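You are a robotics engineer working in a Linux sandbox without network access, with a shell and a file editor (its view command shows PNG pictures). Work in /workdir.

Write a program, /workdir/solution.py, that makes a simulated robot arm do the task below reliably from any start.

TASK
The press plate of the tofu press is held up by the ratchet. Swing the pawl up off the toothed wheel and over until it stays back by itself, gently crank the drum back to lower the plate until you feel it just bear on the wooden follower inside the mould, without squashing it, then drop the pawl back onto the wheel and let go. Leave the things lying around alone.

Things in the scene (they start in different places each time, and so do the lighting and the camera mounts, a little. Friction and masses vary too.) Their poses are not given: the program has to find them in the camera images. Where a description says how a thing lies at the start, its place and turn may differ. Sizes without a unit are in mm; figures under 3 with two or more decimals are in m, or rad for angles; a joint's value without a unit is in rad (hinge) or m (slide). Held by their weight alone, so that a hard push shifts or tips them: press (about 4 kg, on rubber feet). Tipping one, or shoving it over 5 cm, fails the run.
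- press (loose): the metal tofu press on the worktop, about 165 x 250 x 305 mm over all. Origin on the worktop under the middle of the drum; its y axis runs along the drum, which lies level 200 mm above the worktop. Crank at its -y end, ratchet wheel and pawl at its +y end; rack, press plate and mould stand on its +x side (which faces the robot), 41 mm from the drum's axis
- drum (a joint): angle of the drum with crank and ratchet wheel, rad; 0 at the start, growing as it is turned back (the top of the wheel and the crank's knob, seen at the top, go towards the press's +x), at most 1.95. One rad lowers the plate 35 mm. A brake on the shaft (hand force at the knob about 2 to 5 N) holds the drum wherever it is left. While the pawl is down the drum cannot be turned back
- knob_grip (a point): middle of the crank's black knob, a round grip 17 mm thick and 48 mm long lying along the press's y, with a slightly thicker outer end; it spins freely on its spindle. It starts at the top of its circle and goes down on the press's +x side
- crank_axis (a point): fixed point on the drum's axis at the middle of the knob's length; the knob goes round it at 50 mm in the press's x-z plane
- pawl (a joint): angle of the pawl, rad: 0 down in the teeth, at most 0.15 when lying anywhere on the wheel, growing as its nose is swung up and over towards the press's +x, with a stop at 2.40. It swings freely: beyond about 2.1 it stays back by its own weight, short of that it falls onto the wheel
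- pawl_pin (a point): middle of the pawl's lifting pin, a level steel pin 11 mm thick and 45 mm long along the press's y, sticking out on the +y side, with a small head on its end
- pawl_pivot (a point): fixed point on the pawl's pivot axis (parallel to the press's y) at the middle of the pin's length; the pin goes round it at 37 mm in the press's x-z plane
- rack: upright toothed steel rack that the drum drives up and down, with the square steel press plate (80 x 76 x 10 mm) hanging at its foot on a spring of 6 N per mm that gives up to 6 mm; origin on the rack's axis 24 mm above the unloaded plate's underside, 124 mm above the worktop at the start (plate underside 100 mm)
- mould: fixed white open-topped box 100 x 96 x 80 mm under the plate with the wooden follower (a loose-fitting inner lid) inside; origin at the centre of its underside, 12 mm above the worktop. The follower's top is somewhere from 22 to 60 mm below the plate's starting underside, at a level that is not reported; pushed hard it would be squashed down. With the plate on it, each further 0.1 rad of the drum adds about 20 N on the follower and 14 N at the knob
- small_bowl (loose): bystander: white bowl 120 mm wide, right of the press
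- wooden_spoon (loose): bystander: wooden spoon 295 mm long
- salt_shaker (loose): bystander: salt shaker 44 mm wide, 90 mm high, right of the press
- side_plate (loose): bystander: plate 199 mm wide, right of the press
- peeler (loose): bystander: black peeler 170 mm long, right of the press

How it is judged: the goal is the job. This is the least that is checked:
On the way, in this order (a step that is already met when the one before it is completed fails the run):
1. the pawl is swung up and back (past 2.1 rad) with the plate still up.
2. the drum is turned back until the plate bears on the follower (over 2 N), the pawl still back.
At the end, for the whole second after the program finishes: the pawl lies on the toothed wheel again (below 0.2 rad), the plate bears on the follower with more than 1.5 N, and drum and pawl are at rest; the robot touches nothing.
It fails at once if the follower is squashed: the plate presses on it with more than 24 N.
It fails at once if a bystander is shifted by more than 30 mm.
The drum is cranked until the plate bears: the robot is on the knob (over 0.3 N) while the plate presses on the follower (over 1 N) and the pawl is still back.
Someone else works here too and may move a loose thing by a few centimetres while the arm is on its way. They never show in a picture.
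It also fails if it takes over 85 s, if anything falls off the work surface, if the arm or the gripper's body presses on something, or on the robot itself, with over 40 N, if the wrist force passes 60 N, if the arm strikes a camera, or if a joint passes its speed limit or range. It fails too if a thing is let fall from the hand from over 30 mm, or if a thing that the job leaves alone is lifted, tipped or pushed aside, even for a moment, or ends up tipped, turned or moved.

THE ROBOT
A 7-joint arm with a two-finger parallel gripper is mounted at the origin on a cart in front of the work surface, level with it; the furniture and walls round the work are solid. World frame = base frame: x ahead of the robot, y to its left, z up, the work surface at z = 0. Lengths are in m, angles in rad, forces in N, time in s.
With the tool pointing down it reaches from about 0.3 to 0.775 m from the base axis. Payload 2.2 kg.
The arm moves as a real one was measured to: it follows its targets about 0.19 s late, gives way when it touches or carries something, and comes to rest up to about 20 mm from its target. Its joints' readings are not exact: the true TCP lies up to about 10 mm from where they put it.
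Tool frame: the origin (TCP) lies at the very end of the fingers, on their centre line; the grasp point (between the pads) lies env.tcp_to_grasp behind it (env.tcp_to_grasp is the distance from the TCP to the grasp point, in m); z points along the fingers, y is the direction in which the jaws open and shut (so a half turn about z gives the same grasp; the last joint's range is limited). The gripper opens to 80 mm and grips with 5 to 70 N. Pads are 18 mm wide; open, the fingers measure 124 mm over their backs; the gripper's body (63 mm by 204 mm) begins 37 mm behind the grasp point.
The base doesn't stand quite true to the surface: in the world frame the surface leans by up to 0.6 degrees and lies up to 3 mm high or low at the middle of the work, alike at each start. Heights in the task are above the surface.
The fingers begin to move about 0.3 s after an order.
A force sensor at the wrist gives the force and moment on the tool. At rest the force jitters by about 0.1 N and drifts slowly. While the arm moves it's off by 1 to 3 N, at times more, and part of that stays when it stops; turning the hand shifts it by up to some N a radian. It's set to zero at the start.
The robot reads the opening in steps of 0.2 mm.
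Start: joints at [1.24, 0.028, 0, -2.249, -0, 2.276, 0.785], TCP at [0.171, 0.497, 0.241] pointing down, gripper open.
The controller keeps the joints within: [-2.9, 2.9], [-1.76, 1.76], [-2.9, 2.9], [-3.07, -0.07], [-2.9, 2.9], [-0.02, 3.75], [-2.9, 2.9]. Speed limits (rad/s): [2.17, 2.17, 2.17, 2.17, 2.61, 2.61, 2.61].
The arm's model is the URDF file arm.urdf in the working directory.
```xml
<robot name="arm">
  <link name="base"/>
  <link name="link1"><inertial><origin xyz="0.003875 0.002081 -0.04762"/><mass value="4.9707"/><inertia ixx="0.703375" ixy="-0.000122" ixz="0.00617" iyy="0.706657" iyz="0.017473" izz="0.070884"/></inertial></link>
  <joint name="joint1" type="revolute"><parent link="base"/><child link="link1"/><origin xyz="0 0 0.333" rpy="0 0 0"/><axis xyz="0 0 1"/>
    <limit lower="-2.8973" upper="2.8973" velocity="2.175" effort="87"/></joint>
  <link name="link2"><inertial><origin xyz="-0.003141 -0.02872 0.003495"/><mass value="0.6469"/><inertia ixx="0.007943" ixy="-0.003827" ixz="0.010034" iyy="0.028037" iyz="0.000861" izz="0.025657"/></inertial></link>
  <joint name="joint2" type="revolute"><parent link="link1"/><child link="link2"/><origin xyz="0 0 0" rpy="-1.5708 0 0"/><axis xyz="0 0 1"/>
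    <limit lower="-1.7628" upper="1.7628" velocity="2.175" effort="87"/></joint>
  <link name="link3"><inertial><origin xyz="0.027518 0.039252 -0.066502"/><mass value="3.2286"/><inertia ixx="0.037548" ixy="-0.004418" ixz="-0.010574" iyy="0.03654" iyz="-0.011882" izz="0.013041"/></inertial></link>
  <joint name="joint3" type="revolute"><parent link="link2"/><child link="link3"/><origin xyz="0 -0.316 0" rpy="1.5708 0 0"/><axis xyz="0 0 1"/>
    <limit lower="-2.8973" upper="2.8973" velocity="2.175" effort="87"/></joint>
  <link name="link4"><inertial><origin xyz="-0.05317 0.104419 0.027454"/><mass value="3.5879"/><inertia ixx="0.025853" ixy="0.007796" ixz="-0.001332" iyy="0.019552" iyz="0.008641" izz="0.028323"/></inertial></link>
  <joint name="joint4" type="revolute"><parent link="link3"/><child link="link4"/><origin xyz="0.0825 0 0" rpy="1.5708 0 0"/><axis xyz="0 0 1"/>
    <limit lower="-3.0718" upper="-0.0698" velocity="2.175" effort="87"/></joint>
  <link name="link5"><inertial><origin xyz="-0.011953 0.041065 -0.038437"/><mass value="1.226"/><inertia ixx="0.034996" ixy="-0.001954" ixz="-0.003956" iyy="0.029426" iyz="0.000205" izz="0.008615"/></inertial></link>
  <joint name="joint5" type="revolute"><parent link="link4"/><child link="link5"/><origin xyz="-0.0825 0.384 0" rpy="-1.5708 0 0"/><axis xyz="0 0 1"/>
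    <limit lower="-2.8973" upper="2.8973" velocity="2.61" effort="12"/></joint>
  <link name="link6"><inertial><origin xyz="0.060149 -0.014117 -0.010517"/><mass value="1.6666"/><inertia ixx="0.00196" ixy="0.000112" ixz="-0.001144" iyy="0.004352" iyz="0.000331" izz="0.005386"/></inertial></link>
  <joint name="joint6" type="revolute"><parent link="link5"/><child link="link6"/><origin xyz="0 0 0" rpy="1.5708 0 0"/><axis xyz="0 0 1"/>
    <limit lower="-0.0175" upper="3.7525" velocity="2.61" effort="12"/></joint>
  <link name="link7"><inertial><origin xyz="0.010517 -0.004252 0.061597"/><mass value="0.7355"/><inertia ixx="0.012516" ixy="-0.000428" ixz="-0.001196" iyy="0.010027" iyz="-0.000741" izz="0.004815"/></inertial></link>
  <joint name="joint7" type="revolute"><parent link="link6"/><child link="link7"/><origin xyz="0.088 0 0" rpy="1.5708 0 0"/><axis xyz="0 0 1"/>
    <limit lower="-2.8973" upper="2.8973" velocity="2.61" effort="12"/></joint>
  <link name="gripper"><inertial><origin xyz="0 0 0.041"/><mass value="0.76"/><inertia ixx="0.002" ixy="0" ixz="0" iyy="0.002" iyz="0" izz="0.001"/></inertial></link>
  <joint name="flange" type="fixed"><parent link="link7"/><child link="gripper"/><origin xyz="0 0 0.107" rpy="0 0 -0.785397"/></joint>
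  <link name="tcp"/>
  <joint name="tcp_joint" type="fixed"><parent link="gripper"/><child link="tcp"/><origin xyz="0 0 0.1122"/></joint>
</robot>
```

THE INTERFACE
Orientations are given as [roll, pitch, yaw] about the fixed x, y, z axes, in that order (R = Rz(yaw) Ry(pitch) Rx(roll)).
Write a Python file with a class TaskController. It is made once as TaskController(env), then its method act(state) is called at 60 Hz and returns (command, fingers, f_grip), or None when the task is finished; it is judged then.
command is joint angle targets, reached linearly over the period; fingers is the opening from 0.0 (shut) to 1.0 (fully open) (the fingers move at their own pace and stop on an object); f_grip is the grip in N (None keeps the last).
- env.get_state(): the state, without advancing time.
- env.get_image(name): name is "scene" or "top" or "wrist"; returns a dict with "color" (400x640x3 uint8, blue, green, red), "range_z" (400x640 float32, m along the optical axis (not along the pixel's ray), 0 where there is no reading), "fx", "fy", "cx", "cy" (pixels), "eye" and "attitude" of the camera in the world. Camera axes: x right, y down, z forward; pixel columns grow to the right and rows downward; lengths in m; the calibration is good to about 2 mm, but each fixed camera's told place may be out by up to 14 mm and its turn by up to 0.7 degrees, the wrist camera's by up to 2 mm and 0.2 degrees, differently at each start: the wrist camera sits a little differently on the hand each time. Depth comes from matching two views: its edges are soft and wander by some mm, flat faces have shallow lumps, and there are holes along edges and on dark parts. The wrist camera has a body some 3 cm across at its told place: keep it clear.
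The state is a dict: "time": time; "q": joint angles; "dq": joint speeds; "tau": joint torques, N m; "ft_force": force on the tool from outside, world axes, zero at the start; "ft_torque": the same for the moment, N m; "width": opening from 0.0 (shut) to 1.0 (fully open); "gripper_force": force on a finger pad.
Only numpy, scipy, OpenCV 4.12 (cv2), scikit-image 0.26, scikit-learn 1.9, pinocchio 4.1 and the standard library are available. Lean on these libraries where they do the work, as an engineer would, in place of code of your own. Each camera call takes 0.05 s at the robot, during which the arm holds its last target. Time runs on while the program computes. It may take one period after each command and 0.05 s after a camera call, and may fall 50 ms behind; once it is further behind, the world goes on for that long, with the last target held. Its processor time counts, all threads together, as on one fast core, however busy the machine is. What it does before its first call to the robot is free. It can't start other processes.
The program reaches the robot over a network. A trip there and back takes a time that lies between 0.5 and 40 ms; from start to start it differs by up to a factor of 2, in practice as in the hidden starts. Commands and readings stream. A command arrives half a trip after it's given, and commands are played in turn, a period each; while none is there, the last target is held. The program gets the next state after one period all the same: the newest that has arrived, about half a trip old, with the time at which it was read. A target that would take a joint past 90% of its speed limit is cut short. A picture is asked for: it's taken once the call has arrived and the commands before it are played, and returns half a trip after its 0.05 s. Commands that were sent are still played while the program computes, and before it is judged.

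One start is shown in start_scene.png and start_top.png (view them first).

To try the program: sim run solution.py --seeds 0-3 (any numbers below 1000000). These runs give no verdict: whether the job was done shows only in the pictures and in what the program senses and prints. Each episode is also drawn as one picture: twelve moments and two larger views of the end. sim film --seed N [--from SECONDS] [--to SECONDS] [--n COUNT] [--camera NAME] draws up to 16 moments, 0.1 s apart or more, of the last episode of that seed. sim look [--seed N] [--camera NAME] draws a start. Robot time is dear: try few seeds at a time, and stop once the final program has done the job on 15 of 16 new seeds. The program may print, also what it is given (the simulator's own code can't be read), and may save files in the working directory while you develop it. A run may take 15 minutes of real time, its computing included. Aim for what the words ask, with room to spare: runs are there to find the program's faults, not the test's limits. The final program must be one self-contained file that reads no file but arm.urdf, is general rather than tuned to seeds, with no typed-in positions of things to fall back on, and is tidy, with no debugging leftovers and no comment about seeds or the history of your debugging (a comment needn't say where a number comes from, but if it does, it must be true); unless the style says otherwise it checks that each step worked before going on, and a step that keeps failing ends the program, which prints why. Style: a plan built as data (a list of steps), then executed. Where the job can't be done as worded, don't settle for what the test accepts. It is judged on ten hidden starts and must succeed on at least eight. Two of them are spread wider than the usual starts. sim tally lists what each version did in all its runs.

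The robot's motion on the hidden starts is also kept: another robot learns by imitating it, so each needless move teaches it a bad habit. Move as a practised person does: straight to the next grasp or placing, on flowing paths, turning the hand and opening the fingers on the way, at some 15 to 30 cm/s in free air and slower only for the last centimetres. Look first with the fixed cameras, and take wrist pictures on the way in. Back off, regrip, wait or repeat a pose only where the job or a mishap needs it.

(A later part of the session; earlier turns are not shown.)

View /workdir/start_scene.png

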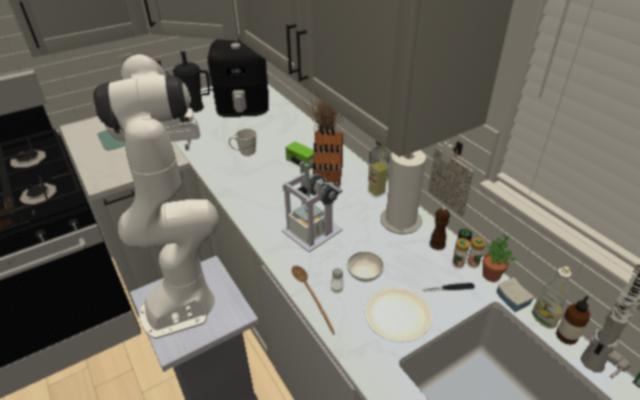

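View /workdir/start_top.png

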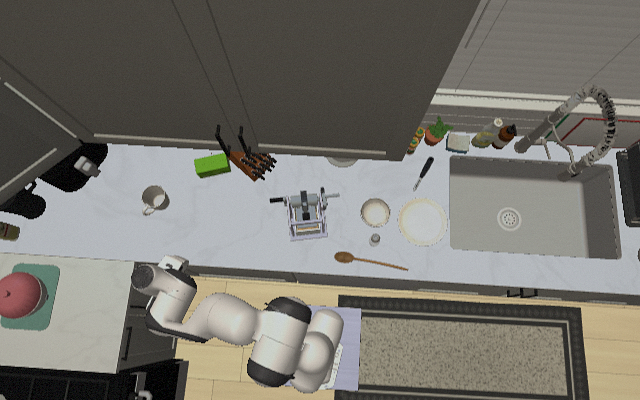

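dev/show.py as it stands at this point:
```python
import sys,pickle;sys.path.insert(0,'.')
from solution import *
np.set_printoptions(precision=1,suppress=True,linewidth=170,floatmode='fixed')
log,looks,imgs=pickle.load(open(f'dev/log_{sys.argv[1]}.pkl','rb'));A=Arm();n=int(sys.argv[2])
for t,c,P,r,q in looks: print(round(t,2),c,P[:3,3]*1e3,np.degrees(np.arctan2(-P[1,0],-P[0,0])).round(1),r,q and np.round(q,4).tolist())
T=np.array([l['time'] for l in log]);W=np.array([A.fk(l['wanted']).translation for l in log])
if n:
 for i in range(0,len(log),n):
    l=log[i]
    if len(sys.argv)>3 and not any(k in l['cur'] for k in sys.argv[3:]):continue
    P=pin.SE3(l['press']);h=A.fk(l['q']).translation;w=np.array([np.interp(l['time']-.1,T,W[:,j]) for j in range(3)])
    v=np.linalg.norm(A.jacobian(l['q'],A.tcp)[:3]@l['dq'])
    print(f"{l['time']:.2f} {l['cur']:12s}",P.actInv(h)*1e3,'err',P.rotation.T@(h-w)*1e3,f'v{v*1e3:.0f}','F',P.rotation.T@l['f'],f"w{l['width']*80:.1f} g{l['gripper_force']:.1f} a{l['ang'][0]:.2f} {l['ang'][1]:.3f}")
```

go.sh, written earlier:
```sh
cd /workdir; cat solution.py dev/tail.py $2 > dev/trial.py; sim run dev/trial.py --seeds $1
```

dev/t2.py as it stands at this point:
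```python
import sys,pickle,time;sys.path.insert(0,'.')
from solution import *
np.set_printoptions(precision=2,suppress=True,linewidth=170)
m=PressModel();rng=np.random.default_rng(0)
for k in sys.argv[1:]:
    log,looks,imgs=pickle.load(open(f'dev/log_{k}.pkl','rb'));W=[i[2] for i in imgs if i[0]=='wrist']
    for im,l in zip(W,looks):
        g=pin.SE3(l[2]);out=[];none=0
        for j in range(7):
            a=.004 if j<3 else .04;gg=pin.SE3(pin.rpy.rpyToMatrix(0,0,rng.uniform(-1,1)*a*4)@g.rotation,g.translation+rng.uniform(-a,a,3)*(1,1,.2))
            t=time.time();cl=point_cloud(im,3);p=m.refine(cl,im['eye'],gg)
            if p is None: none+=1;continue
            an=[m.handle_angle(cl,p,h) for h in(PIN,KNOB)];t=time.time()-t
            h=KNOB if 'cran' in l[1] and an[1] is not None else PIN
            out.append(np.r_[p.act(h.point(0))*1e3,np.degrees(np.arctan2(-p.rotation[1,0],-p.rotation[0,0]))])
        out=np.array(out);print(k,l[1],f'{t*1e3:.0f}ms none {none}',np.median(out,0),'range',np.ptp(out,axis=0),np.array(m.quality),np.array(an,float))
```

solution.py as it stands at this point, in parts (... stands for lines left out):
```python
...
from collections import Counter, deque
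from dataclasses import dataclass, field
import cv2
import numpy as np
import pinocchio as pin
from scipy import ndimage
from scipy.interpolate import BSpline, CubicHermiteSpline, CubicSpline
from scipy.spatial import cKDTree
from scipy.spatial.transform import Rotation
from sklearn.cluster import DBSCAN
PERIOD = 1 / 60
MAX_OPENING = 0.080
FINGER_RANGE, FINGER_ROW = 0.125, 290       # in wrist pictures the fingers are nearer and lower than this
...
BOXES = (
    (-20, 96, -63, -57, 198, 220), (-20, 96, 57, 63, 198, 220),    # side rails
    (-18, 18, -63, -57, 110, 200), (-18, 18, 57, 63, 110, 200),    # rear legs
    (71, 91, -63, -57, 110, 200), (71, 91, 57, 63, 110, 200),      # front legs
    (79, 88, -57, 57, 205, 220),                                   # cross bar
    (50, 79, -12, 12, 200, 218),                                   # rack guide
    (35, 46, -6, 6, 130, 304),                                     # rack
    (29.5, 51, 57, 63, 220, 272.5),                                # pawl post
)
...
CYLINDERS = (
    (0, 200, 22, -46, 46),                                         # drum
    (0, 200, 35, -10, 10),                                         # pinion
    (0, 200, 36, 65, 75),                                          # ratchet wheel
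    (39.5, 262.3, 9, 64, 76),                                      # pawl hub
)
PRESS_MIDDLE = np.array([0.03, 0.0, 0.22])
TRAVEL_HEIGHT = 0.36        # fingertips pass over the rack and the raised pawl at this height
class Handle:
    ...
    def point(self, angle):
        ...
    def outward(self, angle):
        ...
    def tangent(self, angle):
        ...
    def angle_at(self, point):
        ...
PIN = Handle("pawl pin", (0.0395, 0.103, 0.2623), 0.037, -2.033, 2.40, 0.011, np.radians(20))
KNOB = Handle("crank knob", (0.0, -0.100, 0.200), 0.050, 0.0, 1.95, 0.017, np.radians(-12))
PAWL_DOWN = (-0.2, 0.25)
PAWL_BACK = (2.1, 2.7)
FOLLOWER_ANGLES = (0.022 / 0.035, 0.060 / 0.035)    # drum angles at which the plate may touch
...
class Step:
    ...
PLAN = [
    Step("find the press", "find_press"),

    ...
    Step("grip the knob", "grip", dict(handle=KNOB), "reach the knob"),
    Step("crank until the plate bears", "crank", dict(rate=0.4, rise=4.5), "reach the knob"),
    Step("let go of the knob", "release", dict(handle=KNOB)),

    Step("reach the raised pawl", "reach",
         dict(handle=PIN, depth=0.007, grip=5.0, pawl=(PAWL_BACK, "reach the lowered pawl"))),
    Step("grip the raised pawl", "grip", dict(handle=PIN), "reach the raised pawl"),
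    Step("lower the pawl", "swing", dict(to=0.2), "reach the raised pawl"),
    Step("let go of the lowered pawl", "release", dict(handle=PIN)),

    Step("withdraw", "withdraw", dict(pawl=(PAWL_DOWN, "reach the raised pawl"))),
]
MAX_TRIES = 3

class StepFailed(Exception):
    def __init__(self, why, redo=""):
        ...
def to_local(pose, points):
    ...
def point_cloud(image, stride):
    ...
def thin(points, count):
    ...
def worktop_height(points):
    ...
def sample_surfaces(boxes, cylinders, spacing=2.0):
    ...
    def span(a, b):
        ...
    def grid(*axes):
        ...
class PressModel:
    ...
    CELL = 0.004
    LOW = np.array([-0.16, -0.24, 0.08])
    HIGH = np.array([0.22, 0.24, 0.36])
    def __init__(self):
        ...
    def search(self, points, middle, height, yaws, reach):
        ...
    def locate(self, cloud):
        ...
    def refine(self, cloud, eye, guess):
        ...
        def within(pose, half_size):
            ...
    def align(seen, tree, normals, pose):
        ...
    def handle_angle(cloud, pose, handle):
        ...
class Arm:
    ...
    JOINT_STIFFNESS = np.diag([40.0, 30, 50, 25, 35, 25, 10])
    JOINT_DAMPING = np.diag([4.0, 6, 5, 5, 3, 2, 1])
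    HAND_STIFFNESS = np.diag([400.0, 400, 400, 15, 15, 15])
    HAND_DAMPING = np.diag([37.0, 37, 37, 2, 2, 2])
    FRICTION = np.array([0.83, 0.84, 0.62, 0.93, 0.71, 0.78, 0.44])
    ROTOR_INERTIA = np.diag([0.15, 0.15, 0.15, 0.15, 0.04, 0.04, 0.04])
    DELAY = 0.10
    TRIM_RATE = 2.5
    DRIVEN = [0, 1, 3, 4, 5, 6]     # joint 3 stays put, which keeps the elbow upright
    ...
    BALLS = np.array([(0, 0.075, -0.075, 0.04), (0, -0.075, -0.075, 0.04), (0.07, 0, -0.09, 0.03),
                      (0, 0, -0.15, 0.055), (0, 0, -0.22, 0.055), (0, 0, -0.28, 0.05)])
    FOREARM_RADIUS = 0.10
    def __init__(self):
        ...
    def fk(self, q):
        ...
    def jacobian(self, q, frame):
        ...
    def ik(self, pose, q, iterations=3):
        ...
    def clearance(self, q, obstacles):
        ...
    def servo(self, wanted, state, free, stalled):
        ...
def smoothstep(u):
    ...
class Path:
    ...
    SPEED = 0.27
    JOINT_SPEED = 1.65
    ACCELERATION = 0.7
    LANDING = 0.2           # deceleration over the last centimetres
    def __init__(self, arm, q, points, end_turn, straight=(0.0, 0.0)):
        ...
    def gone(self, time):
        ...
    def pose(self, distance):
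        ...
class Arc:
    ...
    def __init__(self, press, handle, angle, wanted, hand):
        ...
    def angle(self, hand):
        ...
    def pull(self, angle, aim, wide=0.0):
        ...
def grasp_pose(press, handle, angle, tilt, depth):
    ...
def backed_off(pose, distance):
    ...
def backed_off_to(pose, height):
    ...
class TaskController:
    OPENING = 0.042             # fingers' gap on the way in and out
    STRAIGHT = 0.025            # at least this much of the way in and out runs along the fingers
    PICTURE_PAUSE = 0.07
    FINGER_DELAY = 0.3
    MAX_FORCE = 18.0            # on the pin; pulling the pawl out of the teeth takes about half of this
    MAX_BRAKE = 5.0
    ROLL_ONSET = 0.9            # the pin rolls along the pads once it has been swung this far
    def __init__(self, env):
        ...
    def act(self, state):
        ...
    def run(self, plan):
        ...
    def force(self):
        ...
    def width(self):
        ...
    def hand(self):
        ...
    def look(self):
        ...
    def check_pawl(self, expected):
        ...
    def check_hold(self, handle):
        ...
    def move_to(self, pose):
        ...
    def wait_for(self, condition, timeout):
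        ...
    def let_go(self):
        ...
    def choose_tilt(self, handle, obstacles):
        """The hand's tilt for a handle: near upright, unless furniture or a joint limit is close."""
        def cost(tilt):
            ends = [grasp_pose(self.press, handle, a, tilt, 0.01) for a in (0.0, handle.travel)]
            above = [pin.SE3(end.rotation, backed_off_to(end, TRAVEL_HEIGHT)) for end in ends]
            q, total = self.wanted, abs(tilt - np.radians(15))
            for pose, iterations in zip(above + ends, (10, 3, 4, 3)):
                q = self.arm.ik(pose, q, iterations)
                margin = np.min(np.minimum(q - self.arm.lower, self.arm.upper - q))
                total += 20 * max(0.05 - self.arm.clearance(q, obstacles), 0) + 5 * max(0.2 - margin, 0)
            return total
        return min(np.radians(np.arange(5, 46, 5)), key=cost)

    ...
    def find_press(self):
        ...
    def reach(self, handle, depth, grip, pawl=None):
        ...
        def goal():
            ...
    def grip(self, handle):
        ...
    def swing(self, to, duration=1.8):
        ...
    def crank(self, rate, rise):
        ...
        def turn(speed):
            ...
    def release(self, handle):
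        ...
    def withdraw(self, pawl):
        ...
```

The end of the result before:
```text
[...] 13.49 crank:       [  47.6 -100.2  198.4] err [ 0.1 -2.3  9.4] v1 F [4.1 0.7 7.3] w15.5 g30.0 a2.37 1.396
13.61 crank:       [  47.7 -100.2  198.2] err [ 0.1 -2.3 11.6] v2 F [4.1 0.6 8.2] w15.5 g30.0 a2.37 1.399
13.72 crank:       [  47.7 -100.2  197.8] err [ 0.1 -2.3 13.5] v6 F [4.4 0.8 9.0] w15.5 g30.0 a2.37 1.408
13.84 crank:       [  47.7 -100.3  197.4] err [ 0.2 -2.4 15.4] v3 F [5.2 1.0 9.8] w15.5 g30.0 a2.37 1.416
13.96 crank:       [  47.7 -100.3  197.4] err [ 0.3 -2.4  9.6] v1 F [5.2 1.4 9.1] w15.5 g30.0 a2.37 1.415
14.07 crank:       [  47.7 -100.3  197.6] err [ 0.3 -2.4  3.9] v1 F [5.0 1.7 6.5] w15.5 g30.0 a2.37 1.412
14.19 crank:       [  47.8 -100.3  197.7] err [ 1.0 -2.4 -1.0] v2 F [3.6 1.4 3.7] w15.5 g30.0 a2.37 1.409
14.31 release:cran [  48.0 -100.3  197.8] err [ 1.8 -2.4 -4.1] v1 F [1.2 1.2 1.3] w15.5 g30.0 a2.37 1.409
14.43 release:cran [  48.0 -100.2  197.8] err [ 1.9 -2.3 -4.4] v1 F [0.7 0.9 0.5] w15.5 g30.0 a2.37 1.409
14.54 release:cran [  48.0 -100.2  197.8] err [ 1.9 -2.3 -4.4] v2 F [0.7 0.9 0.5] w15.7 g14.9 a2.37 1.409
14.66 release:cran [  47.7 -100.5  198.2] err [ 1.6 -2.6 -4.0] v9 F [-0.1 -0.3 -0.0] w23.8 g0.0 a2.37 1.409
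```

```bash
cd /workdir; python - <<'E'
exec(open('dev/ed.py').read())
rep('dict(to=0.2), "reach the raised pawl")','dict(to=0.2), "withdraw")')
rep("np.arange(5, 46, 5)","np.arange(5, 51, 5)")
save()
E
cat > dev/sum.py <<'E'
import sys,pickle;sys.path.insert(0,'.')
from solution import *
np.set_printoptions(precision=1,suppress=True,linewidth=200,floatmode='fixed');A=Arm()
for k in range(int(sys.argv[1]),int(sys.argv[2])+1):
    log,looks,imgs=pickle.load(open(f'dev/log_{k}.pkl','rb'))
    yaw=lambda P:np.degrees(np.arctan2(-P[1,0],-P[0,0]))
    P0=next(l['press'] for l in log if l['press'] is not None)
    print(f'--- {k} top',P0[:2,3]*1e3,round(yaw(P0)),'looks',[(int(P[0,3]*1e3),int(P[1,3]*1e3),round(yaw(P))) if r is not None else None for t,c,P,r,q in looks])
    print('  pawl',[r and r.get('pawl pin') for t,c,P,r,q in looks],'minscore',round(min(max(q[:2]) for *_,q in looks if q),2) if looks[0][4] else '')
    segs=[]
    for l in log:
        if not segs or segs[-1][0]['cur']!=l['cur']:segs.append([])
        segs[-1].append(l)
    for s in segs:
        c=s[0]['cur'];F=np.array([l['f'] for l in s]);P=pin.SE3(s[0]['press']) if s[0]['press'] is not None else None
        if c=='swing:':
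            h=P.actInv(A.fk(s[-1]['q']));z=h.rotation[:,2]*(1,0,1);z/=np.linalg.norm(z);ds=np.arange(-.005,.03,.0005)
            d=ds[np.argmin([abs(np.linalg.norm((h.translation-x*z-PIN.axis)[::2])-.037) for x in ds])]
            print(f"  swing maxF {np.linalg.norm(F,axis=1).max():.1f} end angle {s[-1]['ang'][0]:.2f} depth~{d*1e3:.0f} minw {min(l['width'] for l in s)*80:.1f} grip F {np.linalg.norm(F[5]):.1f}")
        if c=='crank:':
            p=np.array([-l['f']@P.rotation@KNOB.tangent(l['ang'][1]) for l in s]);a=np.array([l['ang'][1] for l in s]);m=(a>.15)&(a<a.max()-.06)
            print(f"  crank run {np.median(p[m]):.1f} [{p[m].min():.1f},{p[m].max():.1f}] peak {p.max():.1f} |F| {np.linalg.norm(F,axis=1).max():.1f} amax {a.max():.3f} aend {a[-1]:.3f} stall travel {a.max()-a[np.where(p<np.median(p[m])+1)[0][np.where(p<np.median(p[m])+1)[0]<p.argmax()][-1]]:.3f}")
        if c=='release:cran':print('  release push',np.array([-l['f']@P.rotation@KNOB.tangent(l['ang'][1]) for l in s[::5]]))
E
bash dev/go.sh 3-8 | grep -v picture; python dev/sum.py 4 9
```

```text
seed 3: ran (23.61 s)
  peaks (forces smoothed over 0.04 s; joint_speed as a share of its limit): {'wrist_N': 11.94, 'joint_speed': 0.91}; upsets: ['press was moved 25 mm at 2.9 s']
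  printed:
    The plate bears at 1.64 rad: 7.4 N on the knob, the brake taking 2.4 N.
    Done: the plate bears on the follower and the pawl is back on the wheel.
    log 5 tilts [20. 15.]
seed 4: ran (21.66 s)
  peaks (forces smoothed over 0.04 s; joint_speed as a share of its limit): {'wrist_N': 13.71, 'joint_speed': 0.77}
  printed:
    The plate bears at 1.10 rad: 7.2 N on the knob, the brake taking 2.6 N.
    Done: the plate bears on the follower and the pawl is back on the wheel.
    log 7 tilts [15. 15.]
seed 5: ran (24.0 s)
  peaks (forces smoothed over 0.04 s; joint_speed as a share of its limit): {'wrist_N': 15.59, 'joint_speed': 0.78}
  printed:
    The plate bears at 1.68 rad: 8.3 N on the knob, the brake taking 3.4 N.
    Done: the plate bears on the follower and the pawl is back on the wheel.
    log 6 tilts [25. 30.]
seed 6: ran (21.32 s)
  peaks (forces smoothed over 0.04 s; joint_speed as a share of its limit): {'wrist_N': 12.79, 'joint_speed': 0.79}
  printed:
    The plate bears at 0.70 rad: 8.5 N on the knob, the brake taking 3.9 N.
    Done: the plate bears on the follower and the pawl is back on the wheel.
    log 4 tilts [20. 15.]
seed 7: ran (23.24 s)
  peaks (forces smoothed over 0.04 s; joint_speed as a share of its limit): {'wrist_N': 12.86, 'joint_speed': 0.8}
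  printed:
    The plate bears at 1.42 rad: 8.4 N on the knob, the brake taking 3.9 N.
    Done: the plate bears on the follower and the pawl is back on the wheel.
    log 9 tilts [35. 15.]
seed 8: ran (21.75 s, 0.05 s of it while the program computed)
  peaks (forces smoothed over 0.04 s; joint_speed as a share of its limit): {'wrist_N': 11.76, 'joint_speed': 0.77}
  printed:
    The plate bears at 0.81 rad: 8.2 N on the knob, the brake taking 3.7 N.
    Done: the plate bears on the follower and the pawl is back on the wheel.
    log 8 tilts [25. 15.]
6 run
--- 4 top [475.8 209.1] 7 looks [(496, 209, 12), (493, 198, 12), (492, 199, 12), (492, 198, 11), (497, 212, 12), (496, 213, 12), (495, 202, 12), (493, 198, 12), (493, 199, 13)]
  pawl [None, 0.0, 0.0, 2.36, None, None, None, 2.39, 0.1] minscore 0.81
  swing maxF 9.0 end angle 2.30 depth~4 minw 10.6 grip F 0.2
  crank run 3.8 [3.4,4.4] peak 9.1 |F| 10.3 amax 0.706 aend 0.696 stall travel 0.031
  release push [ 2.4  1.7  1.1  1.2  1.0 -0.1]
  swing maxF 12.8 end angle 0.41 depth~4 minw 10.0 grip F 0.3
--- 5 top [427.2 215.1] 26 looks [(445, 218, 24), (441, 211, 24), (440, 211, 24), (427, 232, 23), (431, 248, 24), (431, 249, 25), (431, 236, 24), (428, 232, 24), (428, 232, 24)]
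  pawl [None, 0.01, 0.0, 2.36, None, None, None, 2.39, 0.13] minscore 0.81
  swing maxF 10.8 end angle 2.27 depth~3 minw 13.6 grip F 6.0
  crank run 2.6 [1.7,2.9] peak 8.6 |F| 11.9 amax 1.648 aend 1.643 stall travel 0.029
  release push [ 2.5  0.2 -1.1 -1.1 -1.1 -0.4]
  swing maxF 11.6 end angle 0.36 depth~6 minw 10.6 grip F 3.9
--- 6 top [521.3  89.6] -2 looks [(532, 88, -1), (528, 80, -2), (526, 81, -2), (527, 81, -2), (533, 94, -1), (533, 95, -1), (531, 82, -2), (527, 80, -2), (528, 80, -1)]
  pawl [None, 0.0, 0.01, 2.36, None, None, 2.36, 2.37, 0.12] minscore 0.78
  swing maxF 11.5 end angle 2.27 depth~2 minw 10.4 grip F 2.2
  crank run 3.5 [2.9,4.0] peak 9.1 |F| 11.5 amax 1.691 aend 1.684 stall travel 0.027
  release push [ 2.2 -0.3 -1.5 -1.5 -1.4 -0.6]
  swing maxF 15.7 end angle 0.47 depth~3 minw 10.2 grip F 4.3
--- 7 top [445.7 231.2] -1 looks [(470, 220, -3), (466, 210, -3), (465, 211, -3), (467, 211, -4), (470, 219, -3), (471, 220, -3), (469, 213, -3), (466, 210, -3), (465, 210, -4)]
  pawl [None, 0.01, 0.01, 2.37, None, None, 2.4, 2.39, 0.13] minscore 0.79
  swing maxF 11.3 end angle 2.29 depth~3 minw 10.4 grip F 5.2
  crank run 2.4 [2.1,2.8] peak 8.0 |F| 10.2 amax 1.101 aend 1.094 stall travel 0.030
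  release push [2.4 1.8 1.1 1.3 1.0 0.0]
  swing maxF 14.4 end angle 0.35 depth~2 minw 10.6 grip F 0.9
--- 8 top [432.4 225.1] 30 looks [(450, 225, 24), (447, 217, 23), (445, 218, 23), (446, 218, 23), (449, 232, 24), (449, 233, 24), (448, 221, 24), (446, 217, 23), (446, 218, 24)]
  pawl [None, 0.0, 0.01, 2.37, None, None, None, 2.37, 0.06] minscore 0.81
  swing maxF 9.4 end angle 2.32 depth~2 minw 10.6 grip F 3.5
  crank run 3.7 [3.4,3.9] peak 8.9 |F| 11.7 amax 0.818 aend 0.808 stall travel 0.027
  release push [ 2.3  1.4  0.8  0.9  0.8 -0.0]
  swing maxF 10.4 end angle 0.28 depth~7 minw 10.8 grip F 5.2
--- 9 top [453.7 347.7] 33 looks [(471, 341, 28), (470, 331, 27), (470, 332, 27), (470, 332, 27), (471, 345, 28), (472, 347, 28), (473, 335, 27), (470, 331, 27), (469, 331, 28)]
  pawl [None, 0.0, 0.0, 2.37, None, None, 2.39, 2.36, 0.03] minscore 0.83
  swing maxF 10.5 end angle 2.34 depth~2 minw 10.4 grip F 3.7
  crank run 3.9 [3.6,4.4] peak 9.4 |F| 12.8 amax 1.428 aend 1.421 stall travel 0.027
  release push [2.3 1.3 0.7 0.7 0.4 0.2]
  swing maxF 9.5 end angle 0.28 depth~7 minw 10.6 grip F 3.1
```

```bash
cd /workdir; python dev/show.py 5 4 | sed -n '1,9p;38,75p'; python dev/show.py 6 6 swing grip:pawl release:pawl | tail -n +10; python dev/show.py 7 6 swing | tail -20;  sim film --seed 3 --from 2.5 --to 4.0 --n 16 --camera wrist
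```

```text
1.82 reach:pawl [445.3 219.0   4.6] 24.2 {'crank knob': 0.01} [0.8739, 0.8739, 0.0317]
2.35 reach:pawl [441.1 211.0  -0.8] 24.2 {'pawl pin': 0.01} [0.8321, 0.8321, 0.0297]
2.81 reach:pawl [440.7 211.2  -1.5] 23.9 {'pawl pin': 0.0} [0.8254, 0.8254, 0.034]
7.56 reach:cran [427.9 232.2  -1.5] 23.3 {'pawl pin': 2.36} [0.8342, 0.8345, 0.029]
8.45 reach:cran [431.6 248.0   6.2] 24.4 {'crank knob': 0.0} [0.8577, 0.8577, 0.0255]
8.9 reach:cran [431.4 249.3   6.0] 24.6 {'crank knob': -0.01} [0.8134, 0.8132, 0.0292]
17.26 reach:pawl [431.7 236.2   2.7] 24.2 {'crank knob': 1.65} [0.8174, 0.8174, 0.0347]
17.72 reach:pawl [428.5 232.6  -1.0] 23.8 {'pawl pin': 2.39} [0.8471, 0.8471, 0.0303]
22.25 withdraw: [428.9 232.8  -1.5] 24.3 {'pawl pin': 0.13} [0.82, 0.82, 0.0344]
1.98 reach:pawl   [ 73.6  17.3 357.3] err [ 2.0  4.1 -3.0] v207 F [0.0 0.0 0.0] w42.0 g0.0 a0.00 0.010
2.05 reach:pawl   [ 70.9  27.8 356.0] err [ 3.4 -2.9 -2.8] v150 F [0.0 0.0 0.0] w42.0 g0.0 a0.00 0.010
2.12 reach:pawl   [ 66.0  39.5 355.3] err [ 3.2 -8.6 -1.4] v239 F [0.0 0.0 0.0] w42.0 g0.0 a0.00 0.010
2.18 reach:pawl   [ 60.3  56.8 353.7] err [ 2.3 -8.6 -0.2] v303 F [0.0 0.0 0.0] w42.0 g0.0 a0.00 0.010
2.25 reach:pawl   [ 54.5  76.8 350.7] err [ 1.5 -5.6  0.2] v319 F [0.0 0.0 0.0] w42.0 g0.0 a0.00 0.010
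2.32 reach:pawl   [ 49.0  96.1 346.2] err [ 1.0 -1.9  0.1] v298 F [0.0 0.0 0.0] w42.0 g0.0 a0.00 0.010
2.44 reach:pawl   [ 36.4 119.8 337.9] err [-0.1  3.4 -2.1] v213 F [0.0 0.0 0.0] w42.0 g0.0 a0.01 0.010
2.51 reach:pawl   [ 31.8 128.4 330.0] err [-1.2  5.2 -3.2] v159 F [0.0 0.0 0.0] w42.0 g0.0 a0.01 0.010
2.58 reach:pawl   [ 28.2 131.6 322.4] err [-1.0  3.3 -1.9] v134 F [0.0 0.0 0.0] w42.0 g0.0 a0.01 0.010
2.64 reach:pawl   [ 24.4 130.3 313.6] err [-1.3  2.0 -0.2] v166 F [0.0 0.0 0.0] w42.0 g0.0 a0.01 0.010
2.71 reach:pawl   [ 21.0 125.0 303.0] err [-1.6  0.3  0.1] v202 F [ 0.2 -0.3  0.1] w42.0 g0.0 a0.01 0.010
2.77 reach:pawl   [ 18.2 118.6 291.3] err [-1.4 -2.2 -0.5] v203 F [ 0.5 -1.4  0.8] w42.0 g0.0 a0.01 0.010
2.91 reach:pawl   [ 12.0 110.9 270.0] err [-1.2 -4.9 -4.8] v154 F [ 1.2 -1.7  0.0] w42.0 g0.0 a0.00 0.010
2.98 reach:pawl   [ 10.3 108.5 261.7] err [-0.8 -4.3 -5.3] v102 F [ 1.2 -1.9 -1.1] w42.0 g0.0 a0.00 0.010
3.04 reach:pawl   [  9.0 107.6 257.1] err [-0.2 -2.2 -2.9] v57 F [ 1.2 -1.6 -0.6] w42.0 g0.0 a0.00 0.010
3.11 reach:pawl   [  7.6 106.8 253.6] err [ 0.1 -0.5 -0.3] v61 F [ 1.9 -1.3  0.5] w42.0 g0.0 a0.00 0.010
3.17 reach:pawl   [  6.5 105.4 249.7] err [0.4 0.4 1.0] v68 F [ 1.5 -1.8  0.4] w42.0 g0.0 a0.00 0.010
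3.24 reach:pawl   [  5.4 103.5 245.7] err [0.6 0.5 1.4] v68 F [ 1.3 -1.3  0.4] w42.0 g0.0 a0.00 0.010
3.31 reach:pawl   [  4.4 101.7 241.9] err [0.6 0.2 1.2] v61 F [ 1.2 -1.3  0.3] w42.0 g0.0 a0.00 0.010
3.38 reach:pawl   [  3.5 100.1 238.8] err [ 0.4 -0.2  0.8] v49 F [ 1.4 -1.2  0.3] w42.0 g0.0 a0.00 0.010
3.44 reach:pawl   [  2.8  98.9 236.2] err [ 0.3 -0.5  0.3] v35 F [ 1.4 -1.6  0.3] w42.0 g0.0 a0.00 0.010
3.51 reach:pawl   [  2.5  98.2 234.4] err [ 0.3 -0.6 -0.3] v21 F [ 1.2 -1.7  0.4] w42.0 g0.0 a0.00 0.010
3.58 reach:pawl   [  2.4  97.9 233.5] err [ 0.3 -0.6 -0.7] v9 F [ 1.2 -1.8  0.5] w42.0 g0.0 a0.00 0.010
3.64 grip:pawl    [  2.4  97.9 233.2] err [ 0.4 -0.5 -0.8] v1 F [ 1.2 -1.5  0.3] w41.4 g0.0 a0.00 0.010
3.71 grip:pawl    [  2.4  97.9 233.2] err [ 0.4 -0.5 -0.7] v1 F [ 1.2 -1.6  0.5] w36.7 g0.0 a0.00 0.010
3.77 grip:pawl    [  2.4  97.9 233.2] err [ 0.4 -0.5 -0.7] v1 F [ 1.2 -1.6  0.5] w30.4 g0.0 a0.00 0.010
3.84 grip:pawl    [  2.4  97.9 233.2] err [ 0.4 -0.5 -0.7] v1 F [ 1.2 -1.5  0.5] w23.8 g0.0 a0.00 0.010
3.91 grip:pawl    [  2.4  97.9 233.2] err [ 0.4 -0.5 -0.7] v1 F [ 0.8 -0.2  0.3] w17.3 g1.3 a0.00 0.010
3.98 grip:pawl    [  2.8  97.9 232.9] err [ 0.8 -0.5 -1.0] v6 F [ 6.3 -0.2  2.9] w13.9 g10.0 a0.00 0.010
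4.04 grip:pawl    [  2.9  97.9 232.9] err [ 0.9 -0.5 -1.0] v1 F [ 5.6 -0.3  2.9] w13.9 g10.0 a0.00 0.010
4.11 grip:pawl    [  2.9  97.9 232.9] err [ 0.9 -0.5 -1.0] v0 F [ 5.4 -0.7  2.6] w13.9 g10.0 a0.00 0.010
4.17 grip:pawl    [  2.9  97.9 232.9] err [ 0.9 -0.5 -1.0] v0 F [ 5.5 -0.7  2.6] w13.9 g10.0 a0.00 0.010
4.24 grip:pawl    [  2.9  97.9 232.9] err [ 0.9 -0.5 -1.0] v1 F [ 5.4 -0.8  2.5] w13.9 g10.0 a0.00 0.010
4.31 grip:pawl    [  2.9  97.9 232.9] err [ 0.9 -0.5 -1.0] v1 F [ 5.3 -0.6  2.5] w13.9 g10.0 a0.00 0.010
4.38 grip:pawl    [  2.9  97.9 232.9] err [ 0.9 -0.5 -1.0] v1 F [ 5.5 -0.6  2.6] w13.9 g10.0 a0.00 0.010
4.44 grip:pawl    [  2.9  97.9 232.9] err [ 0.9 -0.5 -1.0] v1 F [ 5.4 -0.7  2.6] w13.9 g10.0 a0.00 0.010
4.51 grip:pawl    [  2.9  97.9 232.9] err [ 0.9 -0.5 -1.0] v1 F [ 5.5 -0.7  2.6] w13.9 g10.0 a0.00 0.010
4.58 grip:pawl    [  2.9  97.9 232.9] err [ 0.9 -0.5 -1.0] v1 F [ 5.5 -0.8  2.6] w13.9 g10.0 a0.00 0.010
4.04 grip:pawl    [  1.1  97.9 233.6] err [ 0.3 -0.5 -1.1] v1 F [ 0.9 -2.0 -0.5] w37.9 g0.0 a0.01 -0.010
4.14 grip:pawl    [  1.1  97.9 233.6] err [ 0.3 -0.5 -1.1] v1 F [ 0.9 -2.1 -0.5] w28.7 g0.0 a0.01 -0.010
4.24 grip:pawl    [  1.1  97.9 233.6] err [ 0.3 -0.5 -1.1] v1 F [-0.0  0.0  0.1] w18.9 g0.0 a0.01 -0.010
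4.34 swing:       [  1.0  98.0 233.7] err [ 0.1 -0.4 -0.9] v13 F [-1.4 -0.1  0.0] w10.6 g10.0 a0.01 -0.010
4.44 swing:       [  0.9  98.0 233.8] err [ 0.0 -0.4 -0.8] v2 F [-1.7 -0.1 -1.4] w10.6 g10.0 a0.01 -0.010
4.54 swing:       [  0.7  98.0 234.0] err [ 0.4 -0.4 -1.6] v8 F [-0.9 -0.2 -1.4] w10.6 g10.0 a0.02 -0.010
4.64 swing:       [  0.2  98.0 234.7] err [ 1.2 -0.4 -3.2] v6 F [ 1.1  0.0 -1.7] w10.6 g9.9 a0.04 -0.010
4.74 swing:       [ -0.0  98.0 235.3] err [ 3.0 -0.4 -5.9] v5 F [ 1.6 -0.5 -3.8] w10.4 g9.9 a0.06 -0.010
4.84 swing:       [ -0.1  98.0 235.8] err [ 6.0 -0.4 -9.7] v5 F [ 1.8 -0.7 -7.4] w10.4 g10.0 a0.07 -0.010
4.94 swing:       [ -0.2  98.0 236.3] err [  9.2  -0.4 -14.4] v5 F [  2.6  -0.8 -10.0] w10.6 g10.0 a0.09 -0.010
5.04 swing:       [ -0.3  98.0 237.1] err [ 11.1  -0.4 -19.9] v18 F [  2.5  -1.1 -11.2] w10.6 g10.0 a0.11 -0.010
5.14 swing:       [ -1.9  98.3 242.4] err [  9.2  -0.1 -22.0] v111 F [ 0.9 -1.5 -7.3] w10.6 g10.0 a0.26 -0.010
5.24 swing:       [ -2.1  98.6 255.8] err [  3.7   0.2 -17.1] v163 F [-1.7 -0.1 -4.2] w10.6 g10.0 a0.62 -0.010
5.34 swing:       [  2.8  98.9 271.7] err [-1.7  0.5 -8.0] v156 F [-4.4 -0.7 -2.4] w10.6 g10.0 a1.04 -0.010
5.44 swing:       [ 10.3  99.1 282.6] err [-3.5  0.7 -1.6] v113 F [-3.1 -0.7 -1.7] w10.6 g10.0 a1.35 -0.010
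5.54 swing:       [ 17.8  99.2 289.0] err [-3.9  0.8  0.9] v87 F [-3.1 -0.4 -1.2] w10.6 g10.0 a1.57 -0.010
5.64 swing:       [ 24.6  99.3 292.8] err [-4.2  0.9  2.0] v73 F [-3.5 -0.4 -0.5] w10.6 g10.0 a1.75 -0.010
5.74 swing:       [ 31.0  99.2 295.2] err [-4.6  0.8  2.9] v63 F [-3.3 -0.3  0.6] w10.6 g10.0 a1.90 -0.010
5.84 swing:       [ 36.6  99.2 296.4] err [-4.8  0.8  3.7] v53 F [-3.0  0.2  1.5] w10.6 g10.0 a2.03 -0.010
5.94 swing:       [ 41.4  99.1 296.8] err [-4.8  0.7  4.4] v42 F [-2.4  0.5  1.4] w10.6 g10.0 a2.14 -0.010
6.04 swing:       [ 45.0  99.0 296.8] err [-4.6  0.6  4.9] v31 F [-2.7  0.9  1.2] w10.6 g10.0 a2.22 -0.010
6.14 release:pawl [ 47.4  99.0 296.6] err [-4.3  0.6  5.1] v16 F [-2.4  1.0  1.1] w10.6 g10.0 a2.28 -0.010
6.24 release:pawl [ 48.2  99.0 296.5] err [-4.1  0.6  5.1] v2 F [-2.2  1.2  0.8] w10.6 g10.0 a2.28 -0.010
6.34 release:pawl [ 48.5  99.0 296.1] err [-3.8  0.6  4.7] v15 F [-0.8  0.3  0.5] w13.2 g0.0 a2.28 -0.010
6.44 release:pawl [ 49.5  98.9 294.8] err [-2.8  0.5  3.3] v14 F [-0.2 -0.3 -0.4] w22.2 g0.0 a2.28 -0.010
18.94 grip:pawl    [ 49.7 100.8 290.3] err [ 0.9  0.3 -1.1] v2 F [ 0.5 -1.3  0.4] w40.3 g0.0 a2.37 1.690
19.04 grip:pawl    [ 49.7 100.8 290.3] err [ 0.8  0.2 -1.1] v1 F [ 0.5 -1.1  0.4] w32.0 g0.0 a2.37 1.690
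19.14 grip:pawl    [ 49.7 100.8 290.3] err [ 0.8  0.2 -1.1] v1 F [0.0 0.0 0.0] w22.2 g0.0 a2.37 1.690
19.24 grip:pawl    [ 49.7 100.8 290.3] err [ 0.8  0.2 -1.1] v1 F [ 0.1 -0.2  0.0] w12.4 g0.1 a2.37 1.690
19.34 swing:       [ 49.3 100.8 290.6] err [ 0.5  0.2 -0.7] v2 F [-3.4 -0.5 -2.6] w10.8 g5.0 a2.36 1.690
19.44 swing:       [ 49.0 100.8 290.7] err [ 0.8  0.2 -0.9] v9 F [-1.2  0.0 -1.6] w10.8 g5.0 a2.35 1.690
19.54 swing:       [ 47.3 100.9 291.4] err [ 1.0  0.3 -0.8] v29 F [1.9 0.7 0.1] w10.8 g5.0 a2.30 1.690
19.64 swing:       [ 44.2 100.9 292.7] err [ 1.1  0.3 -0.1] v40 F [1.8 0.3 0.2] w10.8 g5.0 a2.21 1.690
19.74 swing:       [ 39.8 101.0 293.9] err [0.8 0.5 0.6] v50 F [ 1.9 -0.1  0.6] w10.8 g5.0 a2.10 1.690
19.84 swing:       [ 34.5 101.2 294.7] err [0.6 0.6 1.4] v56 F [ 1.5 -0.6  1.0] w10.8 g5.0 a1.96 1.690
19.94 swing:       [ 28.7 101.2 294.5] err [0.4 0.6 2.1] v59 F [ 1.3 -0.2  1.0] w10.8 g5.0 a1.82 1.690
20.04 swing:       [ 22.8 101.1 292.7] err [0.5 0.6 2.3] v64 F [1.3 0.7 1.2] w10.8 g5.0 a1.67 1.690
20.14 swing:       [ 16.8 101.1 289.6] err [0.3 0.5 2.3] v71 F [1.7 0.7 1.2] w10.8 g5.0 a1.50 1.690
20.24 swing:       [ 11.2 101.0 285.0] err [0.1 0.4 2.0] v75 F [1.0 0.5 0.9] w10.6 g5.0 a1.33 1.690
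20.34 swing:       [  6.4 100.8 279.0] err [0.9 0.2 0.7] v81 F [ 2.2  0.4 -0.5] w10.6 g5.0 a1.16 1.690
20.44 swing:       [  3.1 100.6 270.9] err [ 3.6  0.0 -2.3] v96 F [ 4.8  0.5 -0.9] w10.6 g5.0 a0.96 1.690
20.54 swing:       [  2.5 100.3 260.7] err [ 7.7 -0.3 -5.8] v101 F [9.4 0.3 0.7] w10.6 g5.1 a0.72 1.690
20.64 swing:       [  2.4 100.4 253.1] err [10.0 -0.2 -5.8] v47 F [11.6  1.0  3.0] w10.4 g5.3 a0.53 1.690
20.74 swing:       [  1.7 100.7 251.6] err [ 9.2  0.1 -0.5] v3 F [13.1  2.1  7.8] w10.4 g5.5 a0.49 1.690
20.84 swing:       [  2.2 100.7 251.2] err [8.1 0.1 3.9] v6 F [12.5  1.4  8.8] w10.4 g5.4 a0.48 1.690
20.94 swing:       [  2.2 100.6 251.1] err [6.5 0.0 6.9] v3 F [11.0  1.4  9.7] w10.4 g5.5 a0.48 1.690
21.04 swing:       [  2.2 100.6 250.9] err [5.5 0.0 8.6] v1 F [11.1  1.3 10.3] w10.4 g5.5 a0.47 1.690
21.14 release:pawl [  2.1 100.6 250.9] err [5.1 0.1 9.3] v2 F [11.2  1.3 10.2] w10.4 g5.5 a0.47 1.690
21.24 release:pawl [  2.2 100.6 250.7] err [5.1 0.1 9.1] v13 F [7.0 0.8 6.0] w12.0 g0.0 a0.47 1.690
21.34 release:pawl [  2.6 100.6 248.1] err [ 5.5 -0.0  6.5] v34 F [-0.6 -0.2  0.8] w20.4 g0.0 a0.47 1.690
5.44 swing:       [ 44.7  98.5 295.0] err [-4.4  0.1  3.2] v36 F [-1.7 -0.2  0.3] w10.6 g10.0 a2.20 0.000
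5.54 swing:       [ 47.6  98.4 294.8] err [-4.2  0.0  3.4] v22 F [-2.2 -0.1  0.0] w10.6 g10.0 a2.27 0.000
16.95 swing:       [ 50.5 100.5 290.5] err [-0.2 -0.0 -0.2] v1 F [0.4 0.3 0.2] w10.6 g5.0 a2.39 1.090
17.05 swing:       [ 50.5 100.5 290.5] err [-0.1 -0.0 -0.2] v1 F [0.5 0.7 0.3] w10.6 g5.0 a2.39 1.090
17.15 swing:       [ 50.2 100.5 290.6] err [ 0.8 -0.1 -0.5] v8 F [ 0.8  0.7 -0.5] w10.6 g5.0 a2.38 1.090
17.25 swing:       [ 48.8 100.6 291.1] err [ 1.7  0.0 -0.7] v25 F [2.2 0.8 0.5] w10.6 g5.0 a2.34 1.090
17.35 swing:       [ 45.9 100.7 292.2] err [ 2.3  0.2 -0.3] v42 F [2.2 0.0 0.5] w10.6 g5.0 a2.26 1.090
17.45 swing:       [ 41.2 100.8 293.5] err [2.1 0.3 0.6] v53 F [2.0 0.7 0.7] w10.6 g5.0 a2.13 1.090
17.55 swing:       [ 35.6 101.0 294.2] err [1.8 0.4 1.4] v58 F [1.9 0.2 1.2] w10.6 g5.0 a1.98 1.090
17.65 swing:       [ 29.5 101.1 293.9] err [1.5 0.5 2.2] v64 F [1.4 0.9 1.3] w10.6 g5.0 a1.83 1.090
17.75 swing:       [ 23.1 101.2 291.9] err [1.2 0.6 2.5] v69 F [0.8 0.4 1.3] w10.6 g5.0 a1.66 1.090
17.85 swing:       [ 17.3 101.2 287.8] err [1.2 0.6 1.9] v75 F [1.4 0.7 1.2] w10.6 g5.0 a1.48 1.090
17.95 swing:       [ 12.1 101.1 282.3] err [1.3 0.5 1.1] v77 F [1.5 0.1 0.4] w10.6 g5.0 a1.30 1.090
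18.05 swing:       [  7.1 101.0 276.4] err [ 2.2  0.4 -0.1] v81 F [ 2.2  0.7 -0.1] w10.6 g5.0 a1.11 1.090
18.15 swing:       [  3.8 100.9 268.5] err [ 4.4  0.3 -2.3] v93 F [ 3.7  0.9 -0.4] w10.6 g5.0 a0.91 1.090
18.25 swing:       [  2.9 100.6 258.9] err [ 7.5  0.1 -4.7] v96 F [ 7.2  1.5 -0.4] w10.8 g5.0 a0.68 1.090
18.35 swing:       [  3.6 100.4 250.9] err [ 9.5 -0.2 -5.0] v61 F [11.0  3.3  1.6] w13.6 g5.0 a0.47 1.090
18.45 swing:       [  5.0  99.8 247.5] err [10.2 -0.7 -1.9] v27 F [12.1  3.1  7.0] w10.6 g5.3 a0.38 1.090
18.55 swing:       [  5.1  99.6 246.7] err [ 8.6 -0.9  2.0] v4 F [9.9 3.1 7.9] w10.8 g5.0 a0.36 1.090
18.65 swing:       [  5.0  99.6 246.3] err [ 7.0 -1.0  4.4] v4 F [9.6 2.9 8.3] w10.8 g5.0 a0.35 1.090
picture: /workdir/pics/part_1_3.png
```

View /workdir/pics/part_1_3.png

```bash
cd /workdir; python - <<'E'
import sys,pickle;sys.path.insert(0,'.')
from solution import *
np.set_printoptions(precision=2,suppress=True,linewidth=170);A=Arm()
log,looks,imgs=pickle.load(open('dev/log_5.pkl','rb'))
dq=np.array([l['dq'] for l in log]);r=np.abs(dq)/A.model.velocityLimit;i,j=np.unravel_index(r.argmax(),r.shape);print(i,j,log[i]['time'])
for a,b in zip(log[i-22:i+6],log[i-21:]):print(round(b['time'],3),round(b['dq'][j],2),round((b['cmd']-a['cmd'])[j]*60,2),round((b['wanted']-a['wanted'])[j]*60,2))
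E
```

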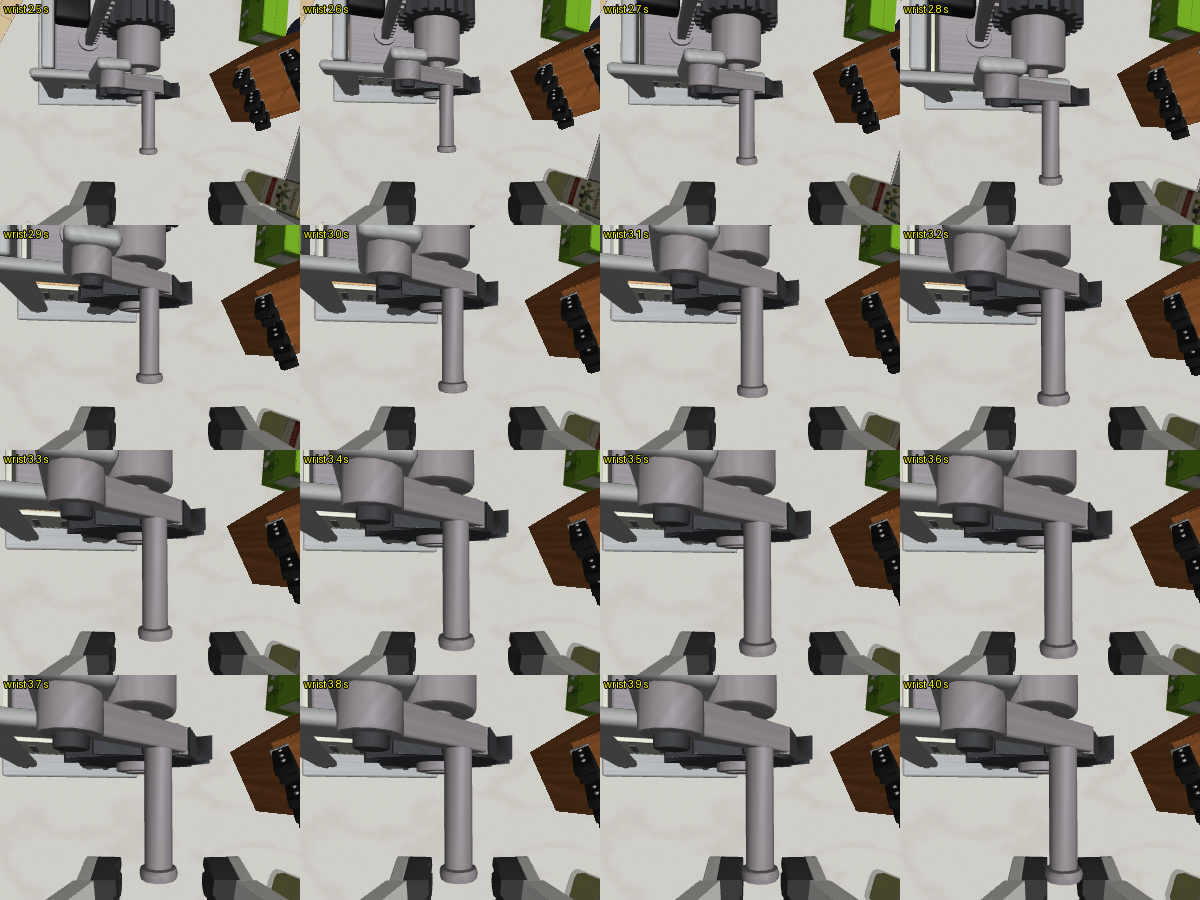

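```text
460 6 7.9667
7.558 0.59 -9.86 0.0
7.633 0.87 13.47 5.0
7.65 0.95 3.39 1.31
7.667 0.95 2.5 1.4
7.683 0.9 2.18 1.49
7.7 0.81 2.06 1.57
7.717 0.66 2.0 1.64
7.733 0.64 1.96 1.7
7.75 0.72 1.94 1.76
7.767 0.85 1.91 1.8
7.783 1.0 1.88 1.83
7.8 1.17 1.84 1.86
7.817 1.33 1.8 1.88
7.833 1.5 1.73 1.87
7.85 1.66 1.7 1.87
7.867 1.81 1.7 1.86
7.883 1.94 1.71 1.85
7.9 2.07 1.73 1.84
7.917 2.17 1.74 1.83
7.933 2.27 1.73 1.81
7.95 2.34 1.74 1.8
7.967 2.38 1.73 1.79
7.983 2.37 1.72 1.77
8.0 2.33 1.71 1.76
8.017 2.28 1.7 1.75
8.033 2.22 1.69 1.74
8.05 2.15 1.68 1.73
8.067 2.08 1.65 1.71
```

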